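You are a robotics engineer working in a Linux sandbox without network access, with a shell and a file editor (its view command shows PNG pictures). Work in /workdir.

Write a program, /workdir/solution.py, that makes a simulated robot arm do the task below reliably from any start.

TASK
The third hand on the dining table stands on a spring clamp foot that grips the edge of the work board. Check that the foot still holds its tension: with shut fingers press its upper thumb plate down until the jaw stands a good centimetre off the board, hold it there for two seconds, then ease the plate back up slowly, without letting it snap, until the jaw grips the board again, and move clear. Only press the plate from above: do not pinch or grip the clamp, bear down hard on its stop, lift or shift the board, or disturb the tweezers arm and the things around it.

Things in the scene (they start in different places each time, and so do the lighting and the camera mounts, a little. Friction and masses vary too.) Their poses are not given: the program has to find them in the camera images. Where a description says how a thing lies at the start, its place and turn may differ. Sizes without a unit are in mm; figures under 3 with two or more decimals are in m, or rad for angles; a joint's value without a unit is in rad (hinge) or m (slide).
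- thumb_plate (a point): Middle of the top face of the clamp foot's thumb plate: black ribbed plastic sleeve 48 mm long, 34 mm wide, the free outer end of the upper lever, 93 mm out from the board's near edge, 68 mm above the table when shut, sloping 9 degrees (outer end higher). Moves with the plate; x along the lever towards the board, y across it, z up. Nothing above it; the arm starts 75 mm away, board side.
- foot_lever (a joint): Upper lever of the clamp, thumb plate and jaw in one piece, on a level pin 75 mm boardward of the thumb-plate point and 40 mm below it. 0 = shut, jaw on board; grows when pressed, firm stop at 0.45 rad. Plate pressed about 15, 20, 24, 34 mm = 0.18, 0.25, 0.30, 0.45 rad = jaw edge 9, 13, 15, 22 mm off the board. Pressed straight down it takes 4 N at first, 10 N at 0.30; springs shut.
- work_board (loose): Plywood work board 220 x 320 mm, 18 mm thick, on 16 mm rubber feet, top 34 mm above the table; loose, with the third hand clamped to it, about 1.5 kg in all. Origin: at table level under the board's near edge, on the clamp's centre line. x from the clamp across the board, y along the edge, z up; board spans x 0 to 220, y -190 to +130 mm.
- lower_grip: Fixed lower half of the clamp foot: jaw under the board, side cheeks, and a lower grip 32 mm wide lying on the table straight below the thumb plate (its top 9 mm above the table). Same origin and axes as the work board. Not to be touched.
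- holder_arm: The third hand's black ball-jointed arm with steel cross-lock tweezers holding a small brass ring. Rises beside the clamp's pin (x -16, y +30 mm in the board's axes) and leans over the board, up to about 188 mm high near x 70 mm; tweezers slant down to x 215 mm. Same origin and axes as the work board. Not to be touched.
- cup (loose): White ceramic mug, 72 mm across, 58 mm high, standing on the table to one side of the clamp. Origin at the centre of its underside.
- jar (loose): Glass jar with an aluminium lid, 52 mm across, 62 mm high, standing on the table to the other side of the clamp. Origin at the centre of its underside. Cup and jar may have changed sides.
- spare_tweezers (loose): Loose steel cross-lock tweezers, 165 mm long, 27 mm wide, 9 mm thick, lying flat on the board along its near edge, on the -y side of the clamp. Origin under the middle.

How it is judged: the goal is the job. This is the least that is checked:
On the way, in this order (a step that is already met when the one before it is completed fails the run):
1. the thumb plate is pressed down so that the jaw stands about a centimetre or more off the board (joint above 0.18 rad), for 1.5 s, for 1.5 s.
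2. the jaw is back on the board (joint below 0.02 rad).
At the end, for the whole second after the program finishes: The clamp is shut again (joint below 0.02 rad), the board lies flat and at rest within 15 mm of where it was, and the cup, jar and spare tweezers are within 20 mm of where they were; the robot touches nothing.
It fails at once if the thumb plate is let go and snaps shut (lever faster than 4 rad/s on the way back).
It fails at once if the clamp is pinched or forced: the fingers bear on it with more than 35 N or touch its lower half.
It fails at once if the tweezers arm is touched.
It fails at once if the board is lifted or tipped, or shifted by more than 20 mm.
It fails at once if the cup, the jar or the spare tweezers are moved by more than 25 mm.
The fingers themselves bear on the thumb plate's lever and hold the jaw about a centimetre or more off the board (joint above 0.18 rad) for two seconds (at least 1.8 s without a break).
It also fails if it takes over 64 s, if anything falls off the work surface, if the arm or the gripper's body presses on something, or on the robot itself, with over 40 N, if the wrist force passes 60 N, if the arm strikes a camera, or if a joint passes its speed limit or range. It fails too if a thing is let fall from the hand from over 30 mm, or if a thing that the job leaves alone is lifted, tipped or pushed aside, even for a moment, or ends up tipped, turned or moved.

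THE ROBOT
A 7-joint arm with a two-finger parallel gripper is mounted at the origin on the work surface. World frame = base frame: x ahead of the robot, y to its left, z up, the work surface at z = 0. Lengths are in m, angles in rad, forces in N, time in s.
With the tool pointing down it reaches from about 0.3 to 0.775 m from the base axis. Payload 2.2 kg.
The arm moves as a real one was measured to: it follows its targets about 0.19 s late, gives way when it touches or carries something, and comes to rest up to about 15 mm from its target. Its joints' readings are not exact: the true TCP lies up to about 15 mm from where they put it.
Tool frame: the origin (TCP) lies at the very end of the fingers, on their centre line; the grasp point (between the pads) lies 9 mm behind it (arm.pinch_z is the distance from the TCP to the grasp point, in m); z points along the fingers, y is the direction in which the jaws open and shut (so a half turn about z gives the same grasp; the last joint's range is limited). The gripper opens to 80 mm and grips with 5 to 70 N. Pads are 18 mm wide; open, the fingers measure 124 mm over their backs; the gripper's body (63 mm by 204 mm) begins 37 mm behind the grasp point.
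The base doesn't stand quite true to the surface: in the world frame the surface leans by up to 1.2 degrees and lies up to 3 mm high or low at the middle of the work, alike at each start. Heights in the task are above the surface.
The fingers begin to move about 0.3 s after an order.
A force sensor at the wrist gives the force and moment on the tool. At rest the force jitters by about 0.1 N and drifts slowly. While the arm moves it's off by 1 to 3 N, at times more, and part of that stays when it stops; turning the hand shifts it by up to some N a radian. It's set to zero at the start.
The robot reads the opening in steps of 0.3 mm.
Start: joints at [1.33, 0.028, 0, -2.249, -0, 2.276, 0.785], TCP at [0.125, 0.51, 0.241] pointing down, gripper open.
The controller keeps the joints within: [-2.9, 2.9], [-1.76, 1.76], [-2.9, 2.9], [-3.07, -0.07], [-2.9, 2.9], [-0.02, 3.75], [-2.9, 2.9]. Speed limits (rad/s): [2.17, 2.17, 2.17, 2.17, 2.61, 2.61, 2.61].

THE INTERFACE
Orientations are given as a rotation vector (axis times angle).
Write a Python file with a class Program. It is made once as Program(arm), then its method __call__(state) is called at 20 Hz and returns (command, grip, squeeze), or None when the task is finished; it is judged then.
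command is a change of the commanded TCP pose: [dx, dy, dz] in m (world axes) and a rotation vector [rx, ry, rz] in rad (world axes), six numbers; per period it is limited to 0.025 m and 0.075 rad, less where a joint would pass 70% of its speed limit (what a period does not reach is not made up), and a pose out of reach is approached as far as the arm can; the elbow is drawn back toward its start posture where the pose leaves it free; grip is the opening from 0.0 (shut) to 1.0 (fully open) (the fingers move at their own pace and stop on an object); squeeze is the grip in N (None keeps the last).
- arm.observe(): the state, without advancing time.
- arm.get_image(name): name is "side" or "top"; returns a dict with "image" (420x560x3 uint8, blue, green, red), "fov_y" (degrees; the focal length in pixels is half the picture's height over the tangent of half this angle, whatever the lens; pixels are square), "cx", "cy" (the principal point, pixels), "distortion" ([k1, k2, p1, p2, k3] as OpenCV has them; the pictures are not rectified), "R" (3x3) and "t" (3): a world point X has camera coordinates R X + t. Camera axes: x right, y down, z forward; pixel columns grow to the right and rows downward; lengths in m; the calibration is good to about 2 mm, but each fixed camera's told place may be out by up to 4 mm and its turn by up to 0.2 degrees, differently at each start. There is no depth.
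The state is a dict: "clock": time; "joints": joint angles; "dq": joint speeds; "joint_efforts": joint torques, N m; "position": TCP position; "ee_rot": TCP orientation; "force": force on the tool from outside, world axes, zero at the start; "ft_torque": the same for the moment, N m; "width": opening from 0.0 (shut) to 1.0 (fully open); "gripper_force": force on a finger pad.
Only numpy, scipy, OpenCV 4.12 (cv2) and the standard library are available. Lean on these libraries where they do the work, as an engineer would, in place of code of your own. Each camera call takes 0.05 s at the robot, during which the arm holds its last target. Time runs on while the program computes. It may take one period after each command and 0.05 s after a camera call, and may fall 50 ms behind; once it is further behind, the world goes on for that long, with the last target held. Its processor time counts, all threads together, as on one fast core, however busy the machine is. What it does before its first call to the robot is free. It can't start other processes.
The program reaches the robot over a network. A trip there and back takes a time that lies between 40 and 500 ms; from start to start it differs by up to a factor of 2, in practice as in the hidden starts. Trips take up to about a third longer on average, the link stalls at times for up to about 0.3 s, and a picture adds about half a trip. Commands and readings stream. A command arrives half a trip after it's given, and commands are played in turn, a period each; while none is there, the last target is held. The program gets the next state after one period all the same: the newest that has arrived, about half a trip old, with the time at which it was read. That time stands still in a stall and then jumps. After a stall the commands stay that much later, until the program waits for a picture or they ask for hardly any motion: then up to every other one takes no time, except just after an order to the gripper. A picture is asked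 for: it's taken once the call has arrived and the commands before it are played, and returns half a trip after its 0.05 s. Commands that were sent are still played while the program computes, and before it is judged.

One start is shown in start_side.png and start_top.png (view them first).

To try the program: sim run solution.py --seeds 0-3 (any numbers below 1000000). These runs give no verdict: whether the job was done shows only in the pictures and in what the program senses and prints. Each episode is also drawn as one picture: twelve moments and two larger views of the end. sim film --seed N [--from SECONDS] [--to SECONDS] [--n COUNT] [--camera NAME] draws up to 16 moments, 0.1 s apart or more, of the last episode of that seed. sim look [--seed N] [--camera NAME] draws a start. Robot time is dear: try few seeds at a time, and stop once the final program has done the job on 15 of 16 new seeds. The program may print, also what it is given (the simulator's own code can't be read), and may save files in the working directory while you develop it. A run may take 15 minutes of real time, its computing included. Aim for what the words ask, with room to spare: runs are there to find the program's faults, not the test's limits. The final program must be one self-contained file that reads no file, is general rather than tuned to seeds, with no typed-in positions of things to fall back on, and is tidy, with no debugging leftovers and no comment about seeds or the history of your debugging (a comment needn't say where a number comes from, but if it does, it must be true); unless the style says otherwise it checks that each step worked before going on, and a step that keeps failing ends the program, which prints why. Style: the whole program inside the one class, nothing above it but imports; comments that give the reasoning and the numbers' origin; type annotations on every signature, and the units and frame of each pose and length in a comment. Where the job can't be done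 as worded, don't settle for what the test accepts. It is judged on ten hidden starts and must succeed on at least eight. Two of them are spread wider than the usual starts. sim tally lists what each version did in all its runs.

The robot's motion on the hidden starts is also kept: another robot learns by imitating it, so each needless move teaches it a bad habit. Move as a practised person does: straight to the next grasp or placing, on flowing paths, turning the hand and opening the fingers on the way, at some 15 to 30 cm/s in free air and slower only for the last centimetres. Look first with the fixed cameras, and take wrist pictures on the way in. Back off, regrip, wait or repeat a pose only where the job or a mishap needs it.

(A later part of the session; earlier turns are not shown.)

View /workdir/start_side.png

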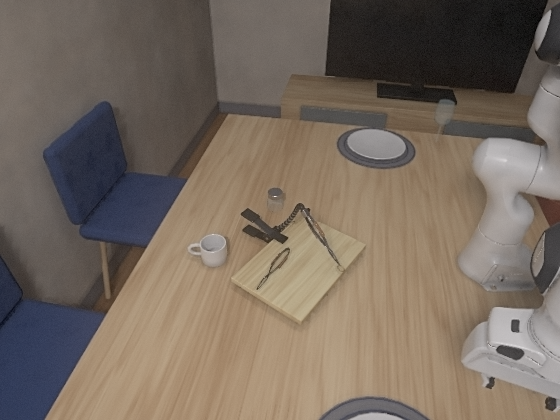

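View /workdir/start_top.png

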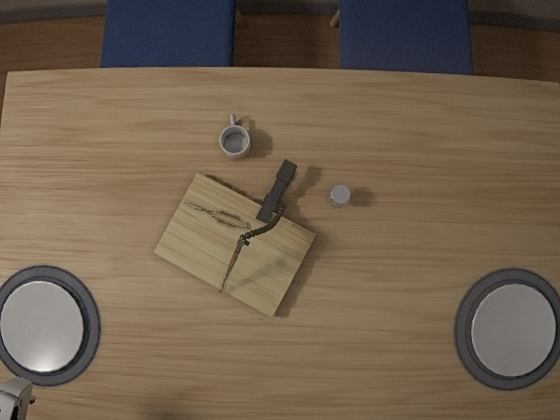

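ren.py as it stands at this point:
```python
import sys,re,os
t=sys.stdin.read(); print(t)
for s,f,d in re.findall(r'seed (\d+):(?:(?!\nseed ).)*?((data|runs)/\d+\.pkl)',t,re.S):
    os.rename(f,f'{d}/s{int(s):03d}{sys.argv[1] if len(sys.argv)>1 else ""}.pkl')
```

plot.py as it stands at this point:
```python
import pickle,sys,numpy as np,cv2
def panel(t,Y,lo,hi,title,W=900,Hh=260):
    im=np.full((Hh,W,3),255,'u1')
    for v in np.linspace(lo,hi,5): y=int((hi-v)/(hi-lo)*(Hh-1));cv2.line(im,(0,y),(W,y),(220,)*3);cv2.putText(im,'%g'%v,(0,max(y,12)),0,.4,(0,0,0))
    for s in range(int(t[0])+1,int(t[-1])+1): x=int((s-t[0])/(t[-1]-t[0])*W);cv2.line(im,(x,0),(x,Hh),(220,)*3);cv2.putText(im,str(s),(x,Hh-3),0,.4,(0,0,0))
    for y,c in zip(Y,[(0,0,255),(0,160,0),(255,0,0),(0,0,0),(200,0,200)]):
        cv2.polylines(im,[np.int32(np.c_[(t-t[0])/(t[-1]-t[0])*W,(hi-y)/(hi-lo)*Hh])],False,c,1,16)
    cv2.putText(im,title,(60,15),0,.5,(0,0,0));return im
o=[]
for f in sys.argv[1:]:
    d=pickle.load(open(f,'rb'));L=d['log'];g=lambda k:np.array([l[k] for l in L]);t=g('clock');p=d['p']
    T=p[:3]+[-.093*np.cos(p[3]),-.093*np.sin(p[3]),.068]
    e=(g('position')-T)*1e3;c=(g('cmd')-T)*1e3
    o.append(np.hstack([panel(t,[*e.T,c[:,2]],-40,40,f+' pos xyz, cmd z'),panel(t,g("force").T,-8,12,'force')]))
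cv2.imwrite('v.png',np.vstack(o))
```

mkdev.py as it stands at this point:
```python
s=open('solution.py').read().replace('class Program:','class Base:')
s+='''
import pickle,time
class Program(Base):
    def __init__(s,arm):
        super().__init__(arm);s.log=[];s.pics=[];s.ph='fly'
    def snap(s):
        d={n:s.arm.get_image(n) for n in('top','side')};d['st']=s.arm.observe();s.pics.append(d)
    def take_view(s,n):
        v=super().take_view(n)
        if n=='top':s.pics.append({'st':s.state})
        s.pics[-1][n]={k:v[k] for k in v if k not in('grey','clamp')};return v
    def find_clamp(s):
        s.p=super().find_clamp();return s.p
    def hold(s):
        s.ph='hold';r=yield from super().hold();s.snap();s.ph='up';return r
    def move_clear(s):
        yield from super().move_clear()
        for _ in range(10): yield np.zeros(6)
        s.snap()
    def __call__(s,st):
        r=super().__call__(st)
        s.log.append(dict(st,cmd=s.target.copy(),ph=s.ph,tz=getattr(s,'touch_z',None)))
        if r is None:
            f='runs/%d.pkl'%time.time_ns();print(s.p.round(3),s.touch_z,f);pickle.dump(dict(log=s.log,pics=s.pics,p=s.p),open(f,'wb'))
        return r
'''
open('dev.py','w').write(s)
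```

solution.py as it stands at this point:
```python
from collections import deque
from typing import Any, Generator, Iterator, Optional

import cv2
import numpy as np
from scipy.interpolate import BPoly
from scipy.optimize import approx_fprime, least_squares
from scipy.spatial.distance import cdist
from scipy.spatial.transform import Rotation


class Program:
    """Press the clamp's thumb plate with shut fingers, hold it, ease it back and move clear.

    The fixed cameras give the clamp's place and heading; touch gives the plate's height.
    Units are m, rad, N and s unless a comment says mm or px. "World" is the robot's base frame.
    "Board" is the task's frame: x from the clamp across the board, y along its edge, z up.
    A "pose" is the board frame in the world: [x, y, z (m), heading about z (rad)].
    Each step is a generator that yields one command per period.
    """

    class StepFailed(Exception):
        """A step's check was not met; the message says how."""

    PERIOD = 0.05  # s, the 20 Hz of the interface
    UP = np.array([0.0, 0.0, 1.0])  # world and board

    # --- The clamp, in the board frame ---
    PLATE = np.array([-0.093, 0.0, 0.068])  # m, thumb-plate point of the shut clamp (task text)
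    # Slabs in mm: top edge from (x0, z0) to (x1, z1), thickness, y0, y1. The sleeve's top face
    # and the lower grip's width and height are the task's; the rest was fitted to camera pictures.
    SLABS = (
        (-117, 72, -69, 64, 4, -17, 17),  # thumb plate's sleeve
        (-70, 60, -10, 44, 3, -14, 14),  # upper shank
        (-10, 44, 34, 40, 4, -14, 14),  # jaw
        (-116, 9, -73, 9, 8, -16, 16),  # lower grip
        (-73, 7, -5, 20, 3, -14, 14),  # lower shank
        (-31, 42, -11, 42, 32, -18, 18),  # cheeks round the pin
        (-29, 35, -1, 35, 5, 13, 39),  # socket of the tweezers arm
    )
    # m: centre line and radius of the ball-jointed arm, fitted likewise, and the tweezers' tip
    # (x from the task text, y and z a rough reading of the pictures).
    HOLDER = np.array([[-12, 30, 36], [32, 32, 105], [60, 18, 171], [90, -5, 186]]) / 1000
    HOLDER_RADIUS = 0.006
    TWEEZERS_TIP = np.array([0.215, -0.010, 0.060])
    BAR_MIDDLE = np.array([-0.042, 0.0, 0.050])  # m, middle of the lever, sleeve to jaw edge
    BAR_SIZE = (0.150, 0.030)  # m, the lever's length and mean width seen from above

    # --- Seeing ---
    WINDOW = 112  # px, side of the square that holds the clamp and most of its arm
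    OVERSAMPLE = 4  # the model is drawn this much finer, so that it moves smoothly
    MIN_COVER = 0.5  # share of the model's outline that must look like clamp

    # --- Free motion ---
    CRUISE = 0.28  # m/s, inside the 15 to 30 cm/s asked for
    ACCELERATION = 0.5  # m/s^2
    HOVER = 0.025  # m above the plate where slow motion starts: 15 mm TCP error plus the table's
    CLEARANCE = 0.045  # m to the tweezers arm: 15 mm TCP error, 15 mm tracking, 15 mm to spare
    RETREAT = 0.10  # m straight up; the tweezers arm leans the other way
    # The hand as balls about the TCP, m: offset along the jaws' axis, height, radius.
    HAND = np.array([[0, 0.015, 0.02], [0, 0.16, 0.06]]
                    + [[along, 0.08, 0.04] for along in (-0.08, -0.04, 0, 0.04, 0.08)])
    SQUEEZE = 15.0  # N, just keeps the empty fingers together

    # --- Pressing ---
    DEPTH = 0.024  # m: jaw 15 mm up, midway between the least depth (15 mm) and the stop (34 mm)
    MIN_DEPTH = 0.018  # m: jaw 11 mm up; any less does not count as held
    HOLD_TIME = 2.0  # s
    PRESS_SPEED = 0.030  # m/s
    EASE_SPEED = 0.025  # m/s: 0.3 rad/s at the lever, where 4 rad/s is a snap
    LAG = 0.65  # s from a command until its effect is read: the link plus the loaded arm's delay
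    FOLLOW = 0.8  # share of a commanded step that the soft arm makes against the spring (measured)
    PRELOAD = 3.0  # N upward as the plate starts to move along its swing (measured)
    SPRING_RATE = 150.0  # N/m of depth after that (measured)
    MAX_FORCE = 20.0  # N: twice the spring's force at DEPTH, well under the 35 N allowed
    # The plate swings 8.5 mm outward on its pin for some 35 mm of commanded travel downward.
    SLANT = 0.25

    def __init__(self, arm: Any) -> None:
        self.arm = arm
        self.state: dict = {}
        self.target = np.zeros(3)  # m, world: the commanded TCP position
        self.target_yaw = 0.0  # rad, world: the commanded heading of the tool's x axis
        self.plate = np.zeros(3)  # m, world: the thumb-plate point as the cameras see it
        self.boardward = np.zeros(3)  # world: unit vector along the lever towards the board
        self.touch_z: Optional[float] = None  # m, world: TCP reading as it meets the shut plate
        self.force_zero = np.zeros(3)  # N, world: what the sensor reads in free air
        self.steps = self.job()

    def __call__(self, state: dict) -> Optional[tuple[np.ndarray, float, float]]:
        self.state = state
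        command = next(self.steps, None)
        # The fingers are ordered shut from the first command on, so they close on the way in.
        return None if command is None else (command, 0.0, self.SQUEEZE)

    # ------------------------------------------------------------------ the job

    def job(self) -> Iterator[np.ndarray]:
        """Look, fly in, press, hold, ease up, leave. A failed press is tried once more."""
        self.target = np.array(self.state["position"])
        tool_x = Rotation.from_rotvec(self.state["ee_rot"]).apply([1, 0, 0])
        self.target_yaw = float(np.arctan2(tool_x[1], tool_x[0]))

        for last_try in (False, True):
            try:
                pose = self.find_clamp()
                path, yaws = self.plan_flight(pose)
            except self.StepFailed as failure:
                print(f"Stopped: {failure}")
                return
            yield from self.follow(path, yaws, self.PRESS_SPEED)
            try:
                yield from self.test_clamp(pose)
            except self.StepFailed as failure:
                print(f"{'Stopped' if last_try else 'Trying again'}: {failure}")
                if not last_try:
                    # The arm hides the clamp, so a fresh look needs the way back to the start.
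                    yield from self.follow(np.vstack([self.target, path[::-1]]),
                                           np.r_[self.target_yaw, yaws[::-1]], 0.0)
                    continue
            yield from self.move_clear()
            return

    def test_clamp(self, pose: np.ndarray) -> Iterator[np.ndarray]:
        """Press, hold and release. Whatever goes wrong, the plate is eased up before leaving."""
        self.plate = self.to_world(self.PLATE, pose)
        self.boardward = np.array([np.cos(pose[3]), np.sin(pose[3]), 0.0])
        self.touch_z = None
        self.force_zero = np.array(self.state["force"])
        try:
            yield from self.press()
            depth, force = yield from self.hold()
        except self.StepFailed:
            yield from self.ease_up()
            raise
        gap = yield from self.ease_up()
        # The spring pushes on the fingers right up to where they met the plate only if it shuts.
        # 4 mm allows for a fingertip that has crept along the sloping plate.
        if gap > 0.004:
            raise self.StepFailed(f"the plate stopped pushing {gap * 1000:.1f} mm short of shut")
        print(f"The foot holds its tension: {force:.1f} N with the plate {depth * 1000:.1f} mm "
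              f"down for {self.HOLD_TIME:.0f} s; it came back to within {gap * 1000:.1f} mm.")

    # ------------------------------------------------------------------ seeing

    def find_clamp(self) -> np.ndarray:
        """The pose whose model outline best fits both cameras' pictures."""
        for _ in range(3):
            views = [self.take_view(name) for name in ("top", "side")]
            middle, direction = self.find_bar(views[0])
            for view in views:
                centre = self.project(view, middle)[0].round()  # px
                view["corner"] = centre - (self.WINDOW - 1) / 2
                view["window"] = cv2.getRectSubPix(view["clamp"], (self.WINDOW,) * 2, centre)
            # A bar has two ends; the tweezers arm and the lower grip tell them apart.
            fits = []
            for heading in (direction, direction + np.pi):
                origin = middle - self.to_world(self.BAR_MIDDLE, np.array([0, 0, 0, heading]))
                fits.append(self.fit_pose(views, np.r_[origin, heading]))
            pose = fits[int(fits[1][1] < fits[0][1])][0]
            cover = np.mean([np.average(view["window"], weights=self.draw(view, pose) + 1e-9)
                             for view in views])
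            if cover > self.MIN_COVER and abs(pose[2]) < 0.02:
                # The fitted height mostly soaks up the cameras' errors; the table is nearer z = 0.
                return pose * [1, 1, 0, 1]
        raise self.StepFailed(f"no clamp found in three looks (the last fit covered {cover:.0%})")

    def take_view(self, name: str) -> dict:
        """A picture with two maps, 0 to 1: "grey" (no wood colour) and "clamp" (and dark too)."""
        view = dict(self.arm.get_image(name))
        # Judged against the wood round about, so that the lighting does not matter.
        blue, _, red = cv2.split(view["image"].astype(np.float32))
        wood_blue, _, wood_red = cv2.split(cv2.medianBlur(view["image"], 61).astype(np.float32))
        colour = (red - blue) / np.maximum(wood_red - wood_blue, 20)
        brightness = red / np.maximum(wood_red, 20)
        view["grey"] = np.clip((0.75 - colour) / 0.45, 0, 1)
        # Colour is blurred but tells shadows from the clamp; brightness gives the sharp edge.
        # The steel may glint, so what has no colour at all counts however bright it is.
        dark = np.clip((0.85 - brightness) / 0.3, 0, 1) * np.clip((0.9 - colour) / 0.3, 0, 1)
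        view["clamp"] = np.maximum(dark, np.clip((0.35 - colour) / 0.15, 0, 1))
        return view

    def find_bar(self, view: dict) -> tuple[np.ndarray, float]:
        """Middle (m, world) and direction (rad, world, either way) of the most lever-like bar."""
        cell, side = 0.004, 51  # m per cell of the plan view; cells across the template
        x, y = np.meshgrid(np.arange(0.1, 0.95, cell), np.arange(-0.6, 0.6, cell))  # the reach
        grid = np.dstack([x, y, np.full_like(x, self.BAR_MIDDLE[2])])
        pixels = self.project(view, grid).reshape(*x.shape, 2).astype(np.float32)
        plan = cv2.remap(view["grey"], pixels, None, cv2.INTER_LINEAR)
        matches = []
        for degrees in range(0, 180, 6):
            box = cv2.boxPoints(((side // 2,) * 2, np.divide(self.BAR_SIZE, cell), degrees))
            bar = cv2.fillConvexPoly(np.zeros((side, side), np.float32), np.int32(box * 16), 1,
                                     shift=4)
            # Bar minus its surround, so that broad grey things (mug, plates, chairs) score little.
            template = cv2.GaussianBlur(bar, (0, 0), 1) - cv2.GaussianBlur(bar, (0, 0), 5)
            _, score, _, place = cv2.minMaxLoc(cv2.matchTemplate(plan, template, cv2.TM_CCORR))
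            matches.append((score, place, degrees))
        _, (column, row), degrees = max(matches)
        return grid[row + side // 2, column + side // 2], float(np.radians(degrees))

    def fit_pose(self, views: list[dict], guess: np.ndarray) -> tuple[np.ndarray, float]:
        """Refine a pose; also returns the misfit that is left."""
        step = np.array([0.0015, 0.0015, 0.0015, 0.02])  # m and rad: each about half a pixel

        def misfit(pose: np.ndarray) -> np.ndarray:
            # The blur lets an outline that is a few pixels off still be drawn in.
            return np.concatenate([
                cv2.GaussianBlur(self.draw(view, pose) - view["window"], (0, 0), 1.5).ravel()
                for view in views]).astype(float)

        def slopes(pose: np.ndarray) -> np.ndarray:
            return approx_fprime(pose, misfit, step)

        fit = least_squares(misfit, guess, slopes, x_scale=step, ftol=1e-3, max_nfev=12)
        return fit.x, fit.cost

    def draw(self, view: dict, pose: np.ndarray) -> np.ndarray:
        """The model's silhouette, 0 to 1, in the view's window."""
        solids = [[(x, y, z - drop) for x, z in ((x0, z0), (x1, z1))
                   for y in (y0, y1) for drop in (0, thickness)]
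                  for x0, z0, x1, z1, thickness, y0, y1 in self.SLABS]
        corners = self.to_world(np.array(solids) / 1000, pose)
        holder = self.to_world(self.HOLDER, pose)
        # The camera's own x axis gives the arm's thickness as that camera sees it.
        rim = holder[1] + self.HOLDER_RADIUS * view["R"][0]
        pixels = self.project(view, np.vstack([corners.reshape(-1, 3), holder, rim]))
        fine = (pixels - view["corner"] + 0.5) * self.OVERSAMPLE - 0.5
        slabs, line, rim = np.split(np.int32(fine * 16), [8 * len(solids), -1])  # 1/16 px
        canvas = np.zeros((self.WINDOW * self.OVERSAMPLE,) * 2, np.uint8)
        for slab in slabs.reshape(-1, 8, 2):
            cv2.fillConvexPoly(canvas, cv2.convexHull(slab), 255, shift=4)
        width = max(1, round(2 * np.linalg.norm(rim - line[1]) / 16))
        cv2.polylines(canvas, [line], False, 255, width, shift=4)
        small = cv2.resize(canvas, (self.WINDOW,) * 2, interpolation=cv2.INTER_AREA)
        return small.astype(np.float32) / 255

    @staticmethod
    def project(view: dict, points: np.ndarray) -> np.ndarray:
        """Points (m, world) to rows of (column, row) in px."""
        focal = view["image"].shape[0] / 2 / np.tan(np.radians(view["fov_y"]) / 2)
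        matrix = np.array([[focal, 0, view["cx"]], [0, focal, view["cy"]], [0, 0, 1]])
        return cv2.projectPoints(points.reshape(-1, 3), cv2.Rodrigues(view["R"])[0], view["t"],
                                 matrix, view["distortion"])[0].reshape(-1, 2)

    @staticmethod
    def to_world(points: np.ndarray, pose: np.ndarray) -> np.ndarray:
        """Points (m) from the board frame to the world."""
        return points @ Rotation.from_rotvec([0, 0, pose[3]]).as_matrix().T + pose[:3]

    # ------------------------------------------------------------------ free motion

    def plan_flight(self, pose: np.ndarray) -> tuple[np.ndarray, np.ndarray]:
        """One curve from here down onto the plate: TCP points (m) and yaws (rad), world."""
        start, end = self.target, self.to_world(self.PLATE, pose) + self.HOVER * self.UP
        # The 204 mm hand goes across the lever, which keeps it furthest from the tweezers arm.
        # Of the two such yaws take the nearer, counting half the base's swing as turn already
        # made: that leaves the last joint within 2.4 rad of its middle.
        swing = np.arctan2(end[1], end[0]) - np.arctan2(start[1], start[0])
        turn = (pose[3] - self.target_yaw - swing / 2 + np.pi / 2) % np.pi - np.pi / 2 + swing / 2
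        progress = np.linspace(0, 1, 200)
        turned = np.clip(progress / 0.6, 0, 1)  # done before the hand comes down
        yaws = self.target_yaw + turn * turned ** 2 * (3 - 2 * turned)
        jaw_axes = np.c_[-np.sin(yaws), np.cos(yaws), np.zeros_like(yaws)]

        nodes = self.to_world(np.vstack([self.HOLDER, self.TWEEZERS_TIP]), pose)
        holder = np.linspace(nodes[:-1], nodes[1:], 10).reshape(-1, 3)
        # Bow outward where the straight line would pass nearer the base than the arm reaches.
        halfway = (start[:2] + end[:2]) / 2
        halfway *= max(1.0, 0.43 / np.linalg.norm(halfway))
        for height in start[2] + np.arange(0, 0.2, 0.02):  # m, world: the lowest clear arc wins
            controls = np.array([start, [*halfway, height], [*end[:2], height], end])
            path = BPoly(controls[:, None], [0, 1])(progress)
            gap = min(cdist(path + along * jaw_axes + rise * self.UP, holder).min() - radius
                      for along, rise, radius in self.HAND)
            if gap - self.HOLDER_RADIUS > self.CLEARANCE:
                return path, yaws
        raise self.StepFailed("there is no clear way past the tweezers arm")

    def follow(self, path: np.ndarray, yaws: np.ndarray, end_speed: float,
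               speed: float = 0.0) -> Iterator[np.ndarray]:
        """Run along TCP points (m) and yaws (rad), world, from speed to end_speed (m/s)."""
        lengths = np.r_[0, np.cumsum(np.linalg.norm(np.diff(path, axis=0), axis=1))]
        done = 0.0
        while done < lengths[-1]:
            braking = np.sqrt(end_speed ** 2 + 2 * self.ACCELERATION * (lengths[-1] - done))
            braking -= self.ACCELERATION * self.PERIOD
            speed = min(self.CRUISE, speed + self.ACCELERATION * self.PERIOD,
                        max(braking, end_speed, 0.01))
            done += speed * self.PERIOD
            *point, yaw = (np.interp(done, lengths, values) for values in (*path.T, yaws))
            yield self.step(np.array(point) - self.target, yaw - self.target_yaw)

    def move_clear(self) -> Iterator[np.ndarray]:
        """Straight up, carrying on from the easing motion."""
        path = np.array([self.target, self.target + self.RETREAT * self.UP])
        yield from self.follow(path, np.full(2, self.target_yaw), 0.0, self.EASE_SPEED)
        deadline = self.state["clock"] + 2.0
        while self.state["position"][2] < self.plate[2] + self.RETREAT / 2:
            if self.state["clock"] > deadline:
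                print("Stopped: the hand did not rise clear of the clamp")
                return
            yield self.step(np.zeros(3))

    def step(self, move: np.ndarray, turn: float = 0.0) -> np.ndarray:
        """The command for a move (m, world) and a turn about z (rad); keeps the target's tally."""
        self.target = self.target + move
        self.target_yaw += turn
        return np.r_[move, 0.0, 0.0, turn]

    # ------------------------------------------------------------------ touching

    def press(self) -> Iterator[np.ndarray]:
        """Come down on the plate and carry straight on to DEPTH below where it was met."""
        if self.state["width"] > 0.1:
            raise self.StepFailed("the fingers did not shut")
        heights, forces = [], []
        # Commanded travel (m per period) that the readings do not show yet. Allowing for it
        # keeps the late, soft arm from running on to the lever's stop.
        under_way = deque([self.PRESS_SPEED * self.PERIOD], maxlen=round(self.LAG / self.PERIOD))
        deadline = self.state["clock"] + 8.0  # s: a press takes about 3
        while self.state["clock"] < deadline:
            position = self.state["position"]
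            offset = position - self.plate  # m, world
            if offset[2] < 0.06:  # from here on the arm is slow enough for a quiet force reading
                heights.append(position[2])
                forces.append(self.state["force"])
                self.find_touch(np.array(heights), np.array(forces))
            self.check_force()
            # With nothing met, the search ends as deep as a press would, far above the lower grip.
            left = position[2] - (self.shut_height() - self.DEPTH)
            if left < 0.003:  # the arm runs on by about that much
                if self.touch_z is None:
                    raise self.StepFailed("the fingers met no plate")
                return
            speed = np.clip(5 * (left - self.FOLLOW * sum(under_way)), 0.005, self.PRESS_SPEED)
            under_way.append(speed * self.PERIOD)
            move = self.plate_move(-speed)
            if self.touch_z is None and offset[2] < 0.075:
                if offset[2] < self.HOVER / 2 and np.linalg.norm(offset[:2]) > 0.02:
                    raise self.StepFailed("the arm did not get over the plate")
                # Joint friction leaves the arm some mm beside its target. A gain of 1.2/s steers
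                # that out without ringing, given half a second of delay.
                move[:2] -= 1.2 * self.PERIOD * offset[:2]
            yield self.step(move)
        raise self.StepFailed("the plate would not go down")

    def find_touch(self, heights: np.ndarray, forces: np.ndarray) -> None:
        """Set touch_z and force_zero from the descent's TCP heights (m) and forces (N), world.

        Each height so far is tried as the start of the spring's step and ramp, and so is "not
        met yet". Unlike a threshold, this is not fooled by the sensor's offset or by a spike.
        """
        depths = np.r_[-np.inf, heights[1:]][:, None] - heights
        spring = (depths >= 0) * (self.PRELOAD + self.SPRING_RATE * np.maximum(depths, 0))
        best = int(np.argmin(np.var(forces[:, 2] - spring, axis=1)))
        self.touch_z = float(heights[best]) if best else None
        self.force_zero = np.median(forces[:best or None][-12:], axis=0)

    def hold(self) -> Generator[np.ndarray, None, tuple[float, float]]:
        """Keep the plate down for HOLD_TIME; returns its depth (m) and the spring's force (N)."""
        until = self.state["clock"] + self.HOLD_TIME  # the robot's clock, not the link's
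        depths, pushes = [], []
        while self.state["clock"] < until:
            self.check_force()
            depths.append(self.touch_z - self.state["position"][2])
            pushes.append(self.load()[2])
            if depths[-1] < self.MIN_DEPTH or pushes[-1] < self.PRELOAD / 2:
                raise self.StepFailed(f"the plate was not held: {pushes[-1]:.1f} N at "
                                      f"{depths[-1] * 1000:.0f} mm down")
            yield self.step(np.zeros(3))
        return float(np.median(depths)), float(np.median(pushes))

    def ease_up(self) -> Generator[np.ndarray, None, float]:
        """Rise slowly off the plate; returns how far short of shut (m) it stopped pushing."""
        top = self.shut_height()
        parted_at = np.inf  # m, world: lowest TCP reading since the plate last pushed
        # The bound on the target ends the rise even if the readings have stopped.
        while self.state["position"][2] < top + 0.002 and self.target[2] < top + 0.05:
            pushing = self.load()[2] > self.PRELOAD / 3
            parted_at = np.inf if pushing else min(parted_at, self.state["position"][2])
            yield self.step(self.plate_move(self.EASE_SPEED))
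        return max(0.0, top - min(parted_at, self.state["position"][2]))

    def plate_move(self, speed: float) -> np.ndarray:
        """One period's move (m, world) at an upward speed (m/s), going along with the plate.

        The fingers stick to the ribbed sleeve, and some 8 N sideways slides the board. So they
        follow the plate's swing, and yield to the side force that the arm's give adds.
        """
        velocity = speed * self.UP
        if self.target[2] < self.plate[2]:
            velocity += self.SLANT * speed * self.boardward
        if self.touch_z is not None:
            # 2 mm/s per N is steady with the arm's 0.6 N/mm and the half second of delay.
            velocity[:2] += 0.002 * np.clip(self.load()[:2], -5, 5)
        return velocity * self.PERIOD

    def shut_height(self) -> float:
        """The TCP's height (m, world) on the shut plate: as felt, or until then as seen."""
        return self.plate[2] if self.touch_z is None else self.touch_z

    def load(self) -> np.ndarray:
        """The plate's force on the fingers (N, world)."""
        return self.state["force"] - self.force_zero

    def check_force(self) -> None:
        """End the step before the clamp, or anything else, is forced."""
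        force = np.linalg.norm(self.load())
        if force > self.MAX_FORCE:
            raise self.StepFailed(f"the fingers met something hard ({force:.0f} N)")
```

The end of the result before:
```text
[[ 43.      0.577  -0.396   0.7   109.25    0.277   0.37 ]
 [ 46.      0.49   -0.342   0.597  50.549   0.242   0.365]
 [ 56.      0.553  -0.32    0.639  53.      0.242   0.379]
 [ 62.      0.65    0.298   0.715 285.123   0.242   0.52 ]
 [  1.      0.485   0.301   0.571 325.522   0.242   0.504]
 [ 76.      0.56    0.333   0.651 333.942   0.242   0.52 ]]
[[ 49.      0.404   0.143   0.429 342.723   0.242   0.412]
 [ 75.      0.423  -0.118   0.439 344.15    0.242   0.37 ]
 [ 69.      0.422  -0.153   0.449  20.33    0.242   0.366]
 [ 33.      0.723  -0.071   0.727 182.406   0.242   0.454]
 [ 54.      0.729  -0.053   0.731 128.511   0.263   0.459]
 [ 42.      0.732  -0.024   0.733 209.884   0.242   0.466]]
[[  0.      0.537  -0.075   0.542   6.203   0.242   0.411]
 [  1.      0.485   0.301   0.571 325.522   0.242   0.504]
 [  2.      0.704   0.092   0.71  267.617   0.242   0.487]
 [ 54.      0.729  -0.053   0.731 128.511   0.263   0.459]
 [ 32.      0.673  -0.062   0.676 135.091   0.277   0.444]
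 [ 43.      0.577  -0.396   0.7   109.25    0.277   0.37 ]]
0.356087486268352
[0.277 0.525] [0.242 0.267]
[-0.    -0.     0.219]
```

```bash
cd /workdir; python3 mkdev.py; sim run dev.py --seeds 42,43,49,62 | python3 ren.py c; python3 plot.py runs/*c.pkl; cp v.png w.png; python3 chk.py runs/*c.pkl
python3 - <<'E'
s=open('solution.py').read().replace('class Program:','class Base:')
s+='''
class Program(Base):
    n=0
    def find_clamp(s):
        p=super().find_clamp();s.n+=1
        if s.n==1:p[:2]-=.06*np.array([np.cos(p[3]),np.sin(p[3])])
        return p
'''
open('fault.py','w').write(s)
E
sim run fault.py --seeds 1; sim tally | tail -3
```

View /workdir/w.png

View /workdir/v.png

```text
seed 42: ran (15.71 s, 0.07 s of it while the program computed)
  peaks (forces smoothed over 0.04 s; joint_speed as a share of its limit): {'wrist_N': 6.91, 'joint_speed': 0.35}
  printed:
    The foot holds its tension: 6.4 N with the plate 22.6 mm down for 2 s; it came back to within 0.0 mm.
    [ 0.641 -0.075 -0.     3.686] 0.07410237502012383 runs/1799214045327224430.pkl
seed 43: ran (16.97 s, 0.08 s of it while the program computed)
  peaks (forces smoothed over 0.04 s; joint_speed as a share of its limit): {'wrist_N': 8.69, 'joint_speed': 0.4}
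  printed:
    The foot holds its tension: 8.0 N with the plate 22.6 mm down for 2 s; it came back to within 0.1 mm.
    [ 0.545 -0.3    0.     1.908] 0.0717618996813852 runs/1799214045953548083.pkl
seed 49: ran (14.55 s, 0.07 s of it while the program computed)
  peaks (forces smoothed over 0.04 s; joint_speed as a share of its limit): {'wrist_N': 8.48, 'joint_speed': 0.36}
  printed:
    The foot holds its tension: 6.2 N with the plate 22.9 mm down for 2 s; it came back to within 0.0 mm.
    [ 0.493  0.136 -0.     5.964] 0.0761150132717964 runs/1799214044610194103.pkl
seed 62: ran (15.11 s, 0.08 s of it while the program computed)
  peaks (forces smoothed over 0.04 s; joint_speed as a share of its limit): {'wrist_N': 8.04, 'joint_speed': 0.38}
  printed:
    The foot holds its tension: 6.0 N with the plate 23.7 mm down for 2 s; it came back to within 0.0 mm.
    [ 0.667  0.208 -0.     4.99 ] 0.07605381596654784 runs/1799214044933660624.pkl
seed 42 drawn, picture: /workdir/pics/film_22_42.png
seed 43 drawn, picture: /workdir/pics/film_22_43.png
seed 49 drawn, picture: /workdir/pics/film_22_49.png
seed 62 drawn, picture: /workdir/pics/film_22_62.png
4 run

seed 1: ran (21.58 s, 0.11 s of it while the program computed)
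  peaks (forces smoothed over 0.04 s; joint_speed as a share of its limit): {'wrist_N': 7.09, 'joint_speed': 0.69}
  printed:
    Trying again: the fingers met no plate
    The foot holds its tension: 5.4 N with the plate 23.3 mm down for 2 s; it came back to within 0.0 mm.
seed 1 drawn, picture: /workdir/pics/film_23_1.png
1 run
version 5, dev.py: 4 runs, on seeds 42-43,49,62; peak wrist force 9 N, highest fall 0 mm, largest shift of a thing to be left alone 0 mm
version 6, fault.py: 1 runs, on seeds 1; peak wrist force 7 N, highest fall 0 mm, largest shift of a thing to be left alone 0 mm
The program as it stands hasn't run.
```

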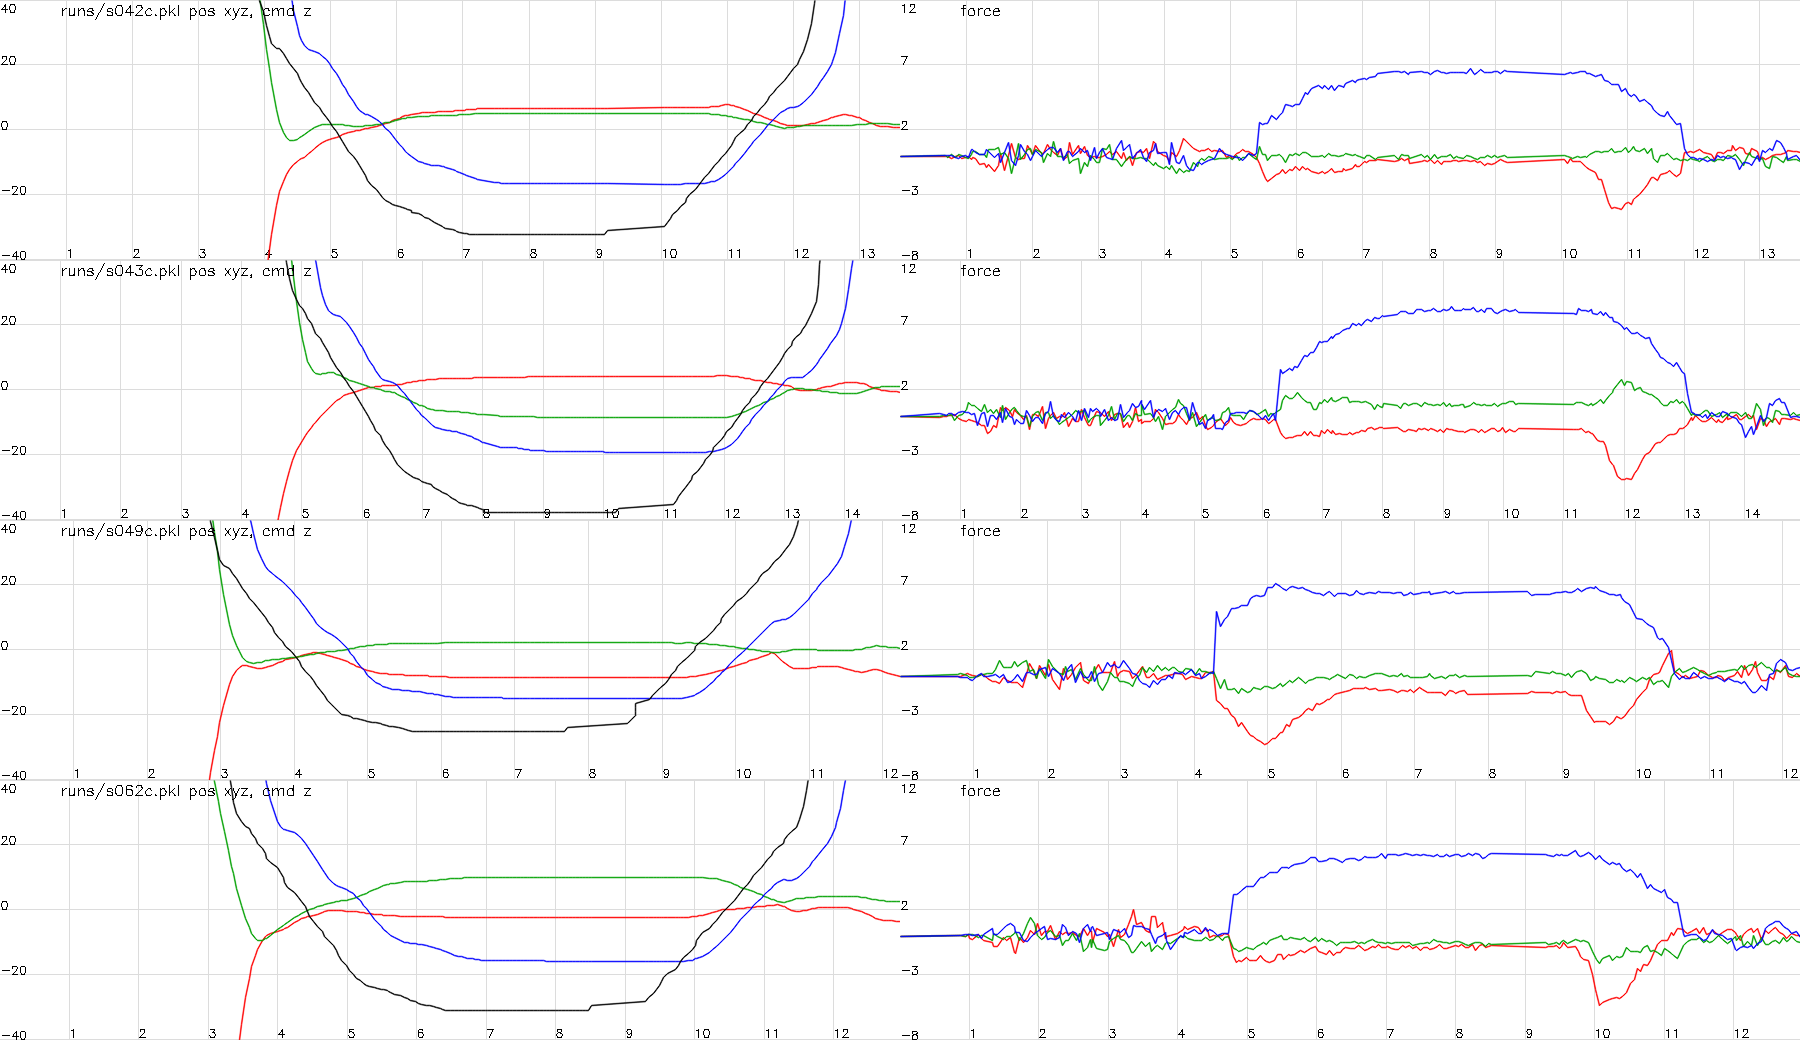

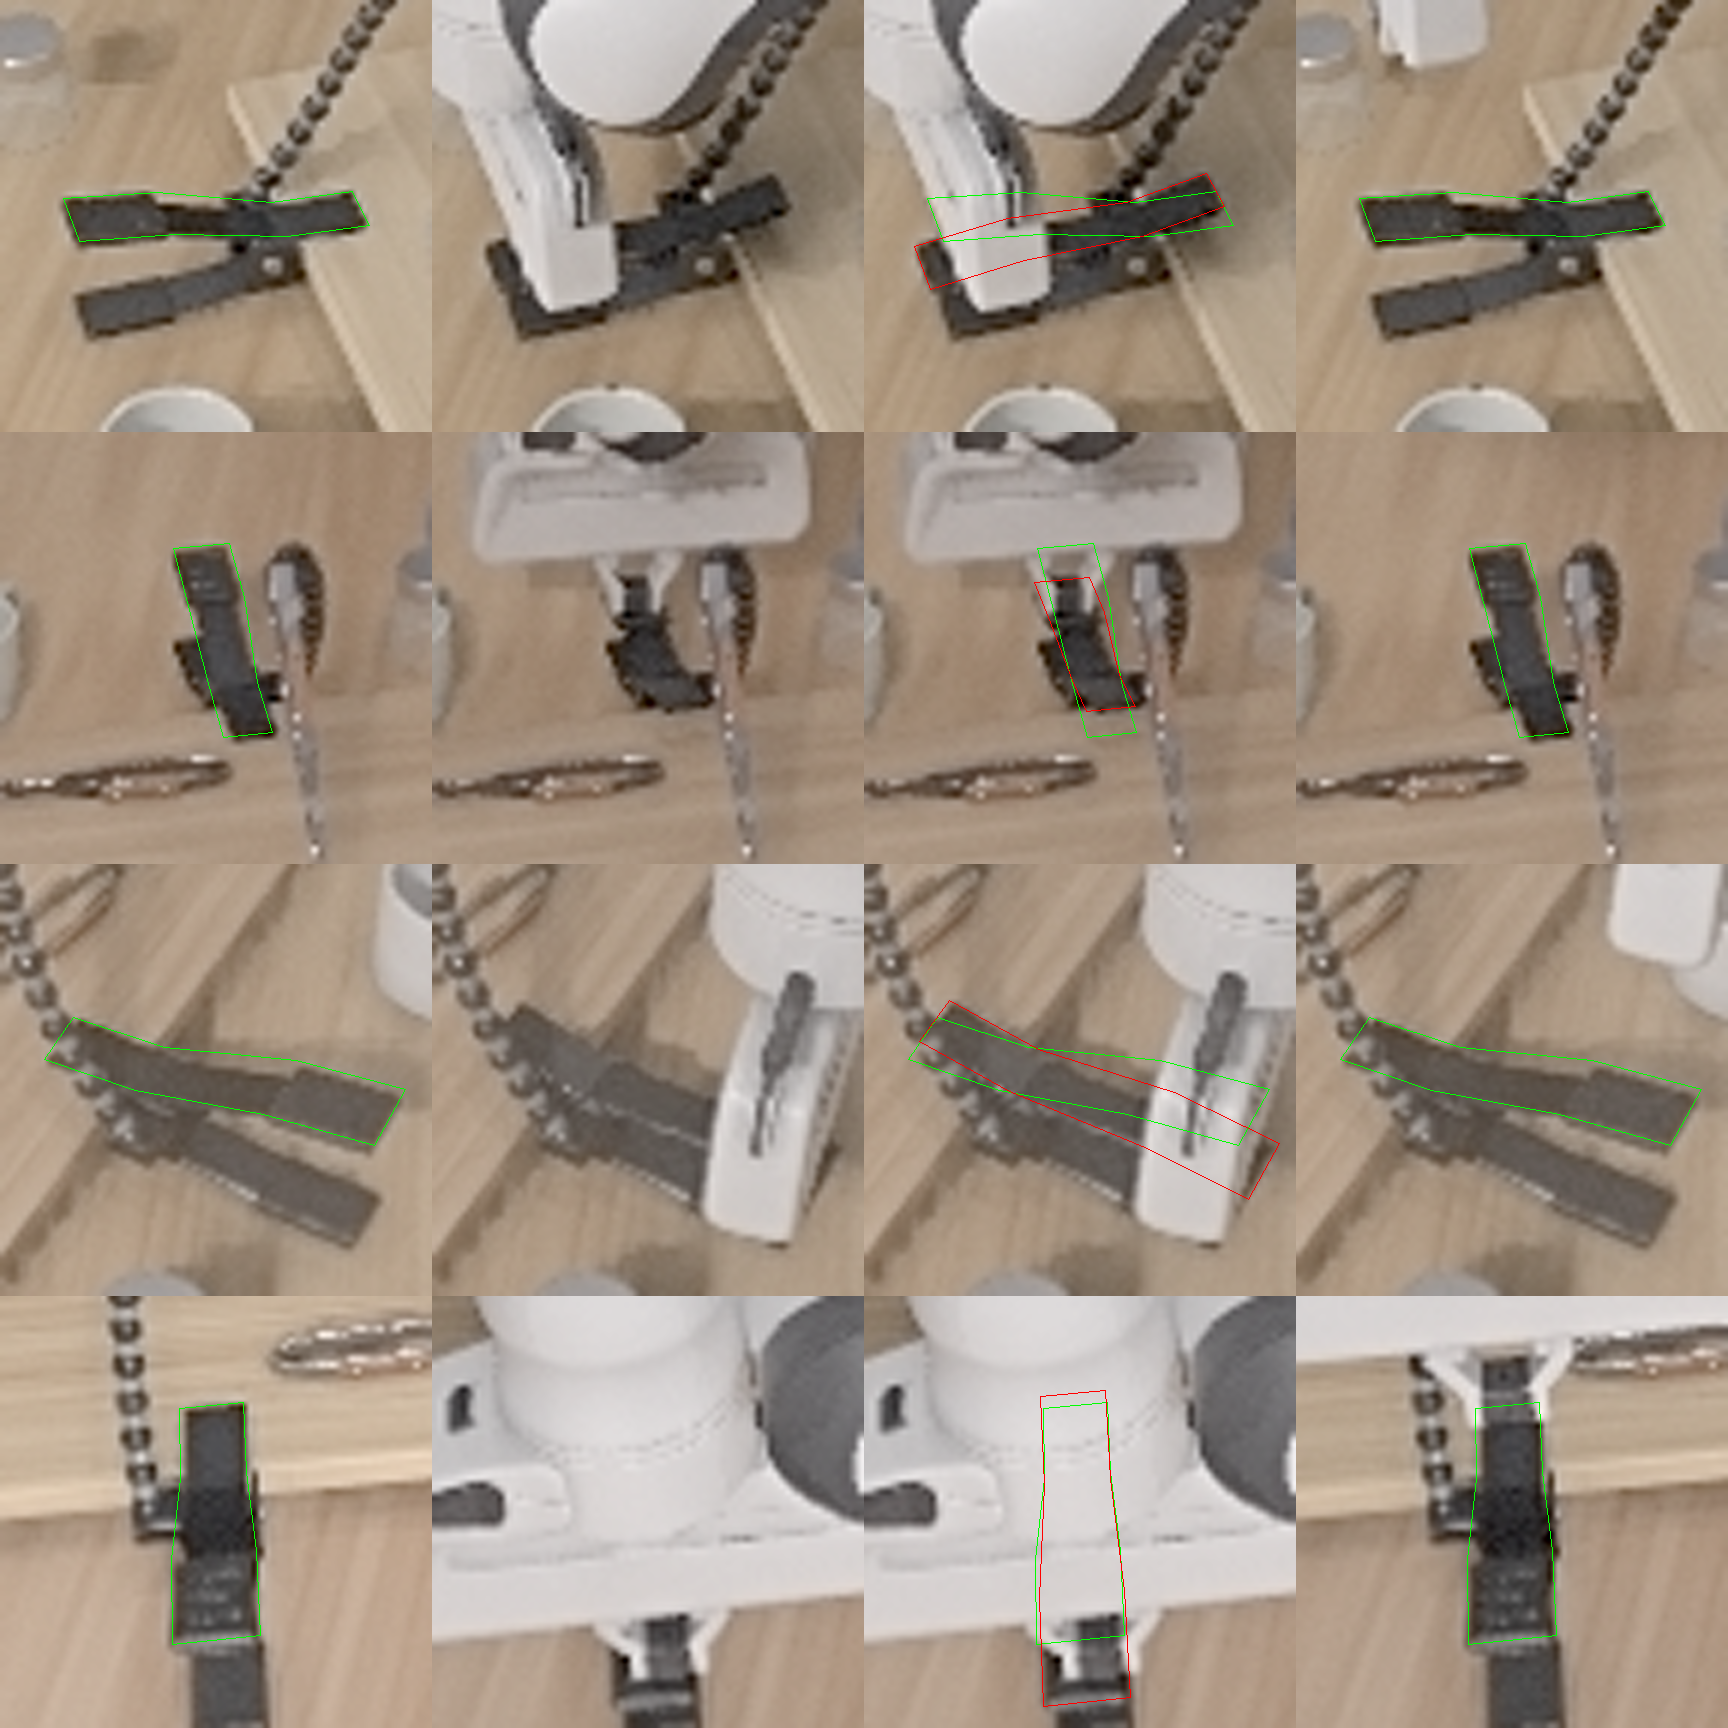

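```bash
cd /workdir; python3 - <<'E'
s=open('solution.py').read()
def rep(a,b):
    global s
    assert s.count(a)==1,a
    s=s.replace(a,b)
rep("""    ACCELERATION = 0.5  # m/s^2
""","""    TURN_RATE = 1.1  # rad/s: under the 1.5 a command may ask for, as any excess would be lost
    ACCELERATION = 0.5  # m/s^2
""")
rep("""    SLANT = 0.25
""","""    SLANT = 0.25
    # Over that travel, down or up, the arm's give and friction push the fingers some 4 mm away
    # from the robot's base (measured).
    STRAY = 0.12
""")
rep("""        tool_x = Rotation.from_rotvec(self.state["ee_rot"]).apply([1, 0, 0])
        self.target_yaw = float(np.arctan2(tool_x[1], tool_x[0]))
""","""        self.target_yaw = self.tool_yaw()
""")
rep("""        turned = np.clip(progress / 0.6, 0, 1)  # done before the hand comes down
        yaws = self.target_yaw + turn * turned ** 2 * (3 - 2 * turned)
""","""        # The turn tapers off and is done before the last fifth of the curve, the way down.
        yaws = self.target_yaw + turn * np.sin(np.pi / 2 * np.minimum(progress / 0.8, 1))
""")
rep("""        lengths = np.r_[0, np.cumsum(np.linalg.norm(np.diff(path, axis=0), axis=1))]
""","""        # A stretch with much turning counts as longer, so that the turn keeps to TURN_RATE.
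        stretches = np.maximum(np.linalg.norm(np.diff(path, axis=0), axis=1),
                               np.abs(np.diff(yaws)) * self.CRUISE / self.TURN_RATE)
        lengths = np.r_[0, np.cumsum(stretches)]
""")
rep("""            braking -= self.ACCELERATION * self.PERIOD
""","""            braking -= self.ACCELERATION * self.PERIOD  # this period's step is still to come
""")
rep("""        return np.r_[move, 0.0, 0.0, turn]
""","""        return np.r_[move, 0.0, 0.0, turn]

    def tool_yaw(self) -> float:
        \"\"\"The heading (rad, world) of the tool's x axis, as the robot reads it.\"\"\"
        tool_x = Rotation.from_rotvec(self.state["ee_rot"]).apply([1, 0, 0])
        return float(np.arctan2(tool_x[1], tool_x[0]))
""")
rep("""            raise self.StepFailed("the fingers did not shut")
""","""            raise self.StepFailed("the fingers did not shut")
""")
rep("""                if offset[2] < self.HOVER / 2 and np.linalg.norm(offset[:2]) > 0.02:
                    raise self.StepFailed("the arm did not get over the plate")
""","""                if offset[2] < self.HOVER / 2:
                    self.check_aim(offset)
""")
rep('''    def check_force(self)''','''    def check_aim(self, offset: np.ndarray) -> None:
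        """End the step if the TCP (offset from the plate, m, world) or the hand's turn is off."""
        askew = abs(np.sin(self.tool_yaw() - self.target_yaw))
        # 20 mm is about half the plate; 0.3 rad swings an end of the hand 30 mm boardward.
        if np.linalg.norm(offset[:2]) > 0.02 or askew > 0.3:
            raise self.StepFailed("the hand did not get square over the plate")

    def check_force(self)''')
rep("""        follow the plate's swing, and yield to the side force that the arm's give adds.
""","""        follow the plate's swing, allow for the arm's straying and yield to what force is left.
""")
rep("""            velocity += self.SLANT * speed * self.boardward
""","""            velocity += self.SLANT * speed * self.boardward
            velocity[:2] -= self.STRAY * abs(speed) * self.plate[:2] / np.hypot(*self.plate[:2])
""")
rep("2 mm/s per N is steady with the arm's 0.6 N/mm and the half second of delay.","2 mm/s per N is steady with the arm's 0.6 N/mm or so and half a second of delay.")
open('solution.py','w').write(s)
E
cat >> st.py <<'E'
M=[]
for i in range(400):
    r,a,h=rng.uniform(.33,.78),rng.uniform(-.8,.8),rng.uniform(0,6.3)
    b=np.array([r*np.cos(a)+.093*np.cos(h),r*np.sin(a)+.093*np.sin(h),0,h])
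    p.target=d['st']['position'];p.target_yaw=1.33;path,y=p.plan_flight(b);C=np.array(list(p.follow(path,y,.03)))
    X=d['st']['position']+np.cumsum(C[:,:3],0);q7=.785+np.arctan2(X[:,1],X[:,0])-1.33-np.cumsum(C[:,5])
    M.append((len(C)*.05,np.linalg.norm(C[:,:3],axis=1).max()*20,abs(C[:,5]).max()*20,abs(np.diff(q7)).max()*20,abs(q7).max(),np.linalg.norm(C[:,:3],axis=1).mean()*20))
print(np.max(M,0),np.min(M,0))
E
python3 st.py | tail -3; python3 mkdev.py; sim run dev.py --seeds 1,49,76,54 | python3 ren.py d; python3 plot.py runs/*d.pkl
python3 - <<'E'
import pickle,glob,numpy as np
from scipy.spatial.transform import Rotation as Ro
from scipy.spatial.distance import cdist
from solution import Program as P
for f in sorted(glob.glob('runs/*[cd].pkl')):
    d=pickle.load(open(f,'rb'));L=d['log'];p=d['p'];n=P.to_world(np.vstack([P.HOLDER,P.TWEEZERS_TIP]),p);h=np.linspace(n[:-1],n[1:],10).reshape(-1,3);g=[]
    for l in L:
        R=Ro.from_rotvec(l['ee_rot']).as_matrix();g.append(min(cdist([l['position']+R@[0,a,-u]],h).min()-r for a,u,r in P.HAND)-.006)
    x=Ro.from_rotvec([l for l in L if l['ph']=='hold'][0]['ee_rot']).as_matrix()[:,0]
    print(f,'yaw err',np.sin(np.arctan2(x[1],x[0])-p[3]).round(3),'clear',round(min(g),3))
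E
```

View /workdir/v.png

```text
[0.277 0.525] [0.242 0.267]
[-0.    -0.     0.219]
[4.85  0.28  1.1   1.654 1.901 0.247] [1.85  0.28  0.    0.152 0.778 0.168]
seed 1: ran (14.57 s, 0.05 s of it while the program computed)
  peaks (forces smoothed over 0.04 s; joint_speed as a share of its limit): {'wrist_N': 6.44, 'joint_speed': 0.28}
  printed:
    The foot holds its tension: 5.6 N with the plate 23.0 mm down for 2 s; it came back to within 0.0 mm.
    [0.562 0.26  0.    5.67 ] 0.07835805223496334 runs/1799214134005781985.pkl
seed 49: ran (14.47 s)
  peaks (forces smoothed over 0.04 s; joint_speed as a share of its limit): {'wrist_N': 7.81, 'joint_speed': 0.28}
  printed:
    The foot holds its tension: 5.9 N with the plate 23.2 mm down for 2 s; it came back to within 0.0 mm.
    [ 0.493  0.136 -0.     5.964] 0.07609437546746614 runs/1799214134058096421.pkl
seed 76: ran (14.61 s, 0.07 s of it while the program computed)
  peaks (forces smoothed over 0.04 s; joint_speed as a share of its limit): {'wrist_N': 6.95, 'joint_speed': 0.27}
  printed:
    The foot holds its tension: 5.6 N with the plate 22.7 mm down for 2 s; it came back to within 0.0 mm.
    [0.622 0.288 0.    5.832] 0.07777952691787711 runs/1799214134482617196.pkl
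seed 54: ran (16.57 s)
  peaks (forces smoothed over 0.04 s; joint_speed as a share of its limit): {'wrist_N': 8.18, 'joint_speed': 0.32}
  printed:
    The foot holds its tension: 7.7 N with the plate 23.2 mm down for 2 s; it came back to within 0.0 mm.
    [ 0.651  0.025 -0.     2.208] 0.07233772070869504 runs/1799214135200260453.pkl
seed 1 drawn, picture: /workdir/pics/film_27_1.png
seed 49 drawn, picture: /workdir/pics/film_27_49.png
seed 54 drawn, picture: /workdir/pics/film_27_54.png
seed 76 drawn, picture: /workdir/pics/film_27_76.png
4 run

runs/s001d.pkl yaw err 0.008 clear 0.074
runs/s042c.pkl yaw err -0.012 clear 0.073
runs/s043c.pkl yaw err 0.011 clear 0.059
runs/s049c.pkl yaw err 0.176 clear 0.074
runs/s049d.pkl yaw err 0.004 clear 0.074
runs/s054d.pkl yaw err -0.011 clear 0.057
runs/s062c.pkl yaw err -0.01 clear 0.075
runs/s076d.pkl yaw err 0.009 clear 0.074
```

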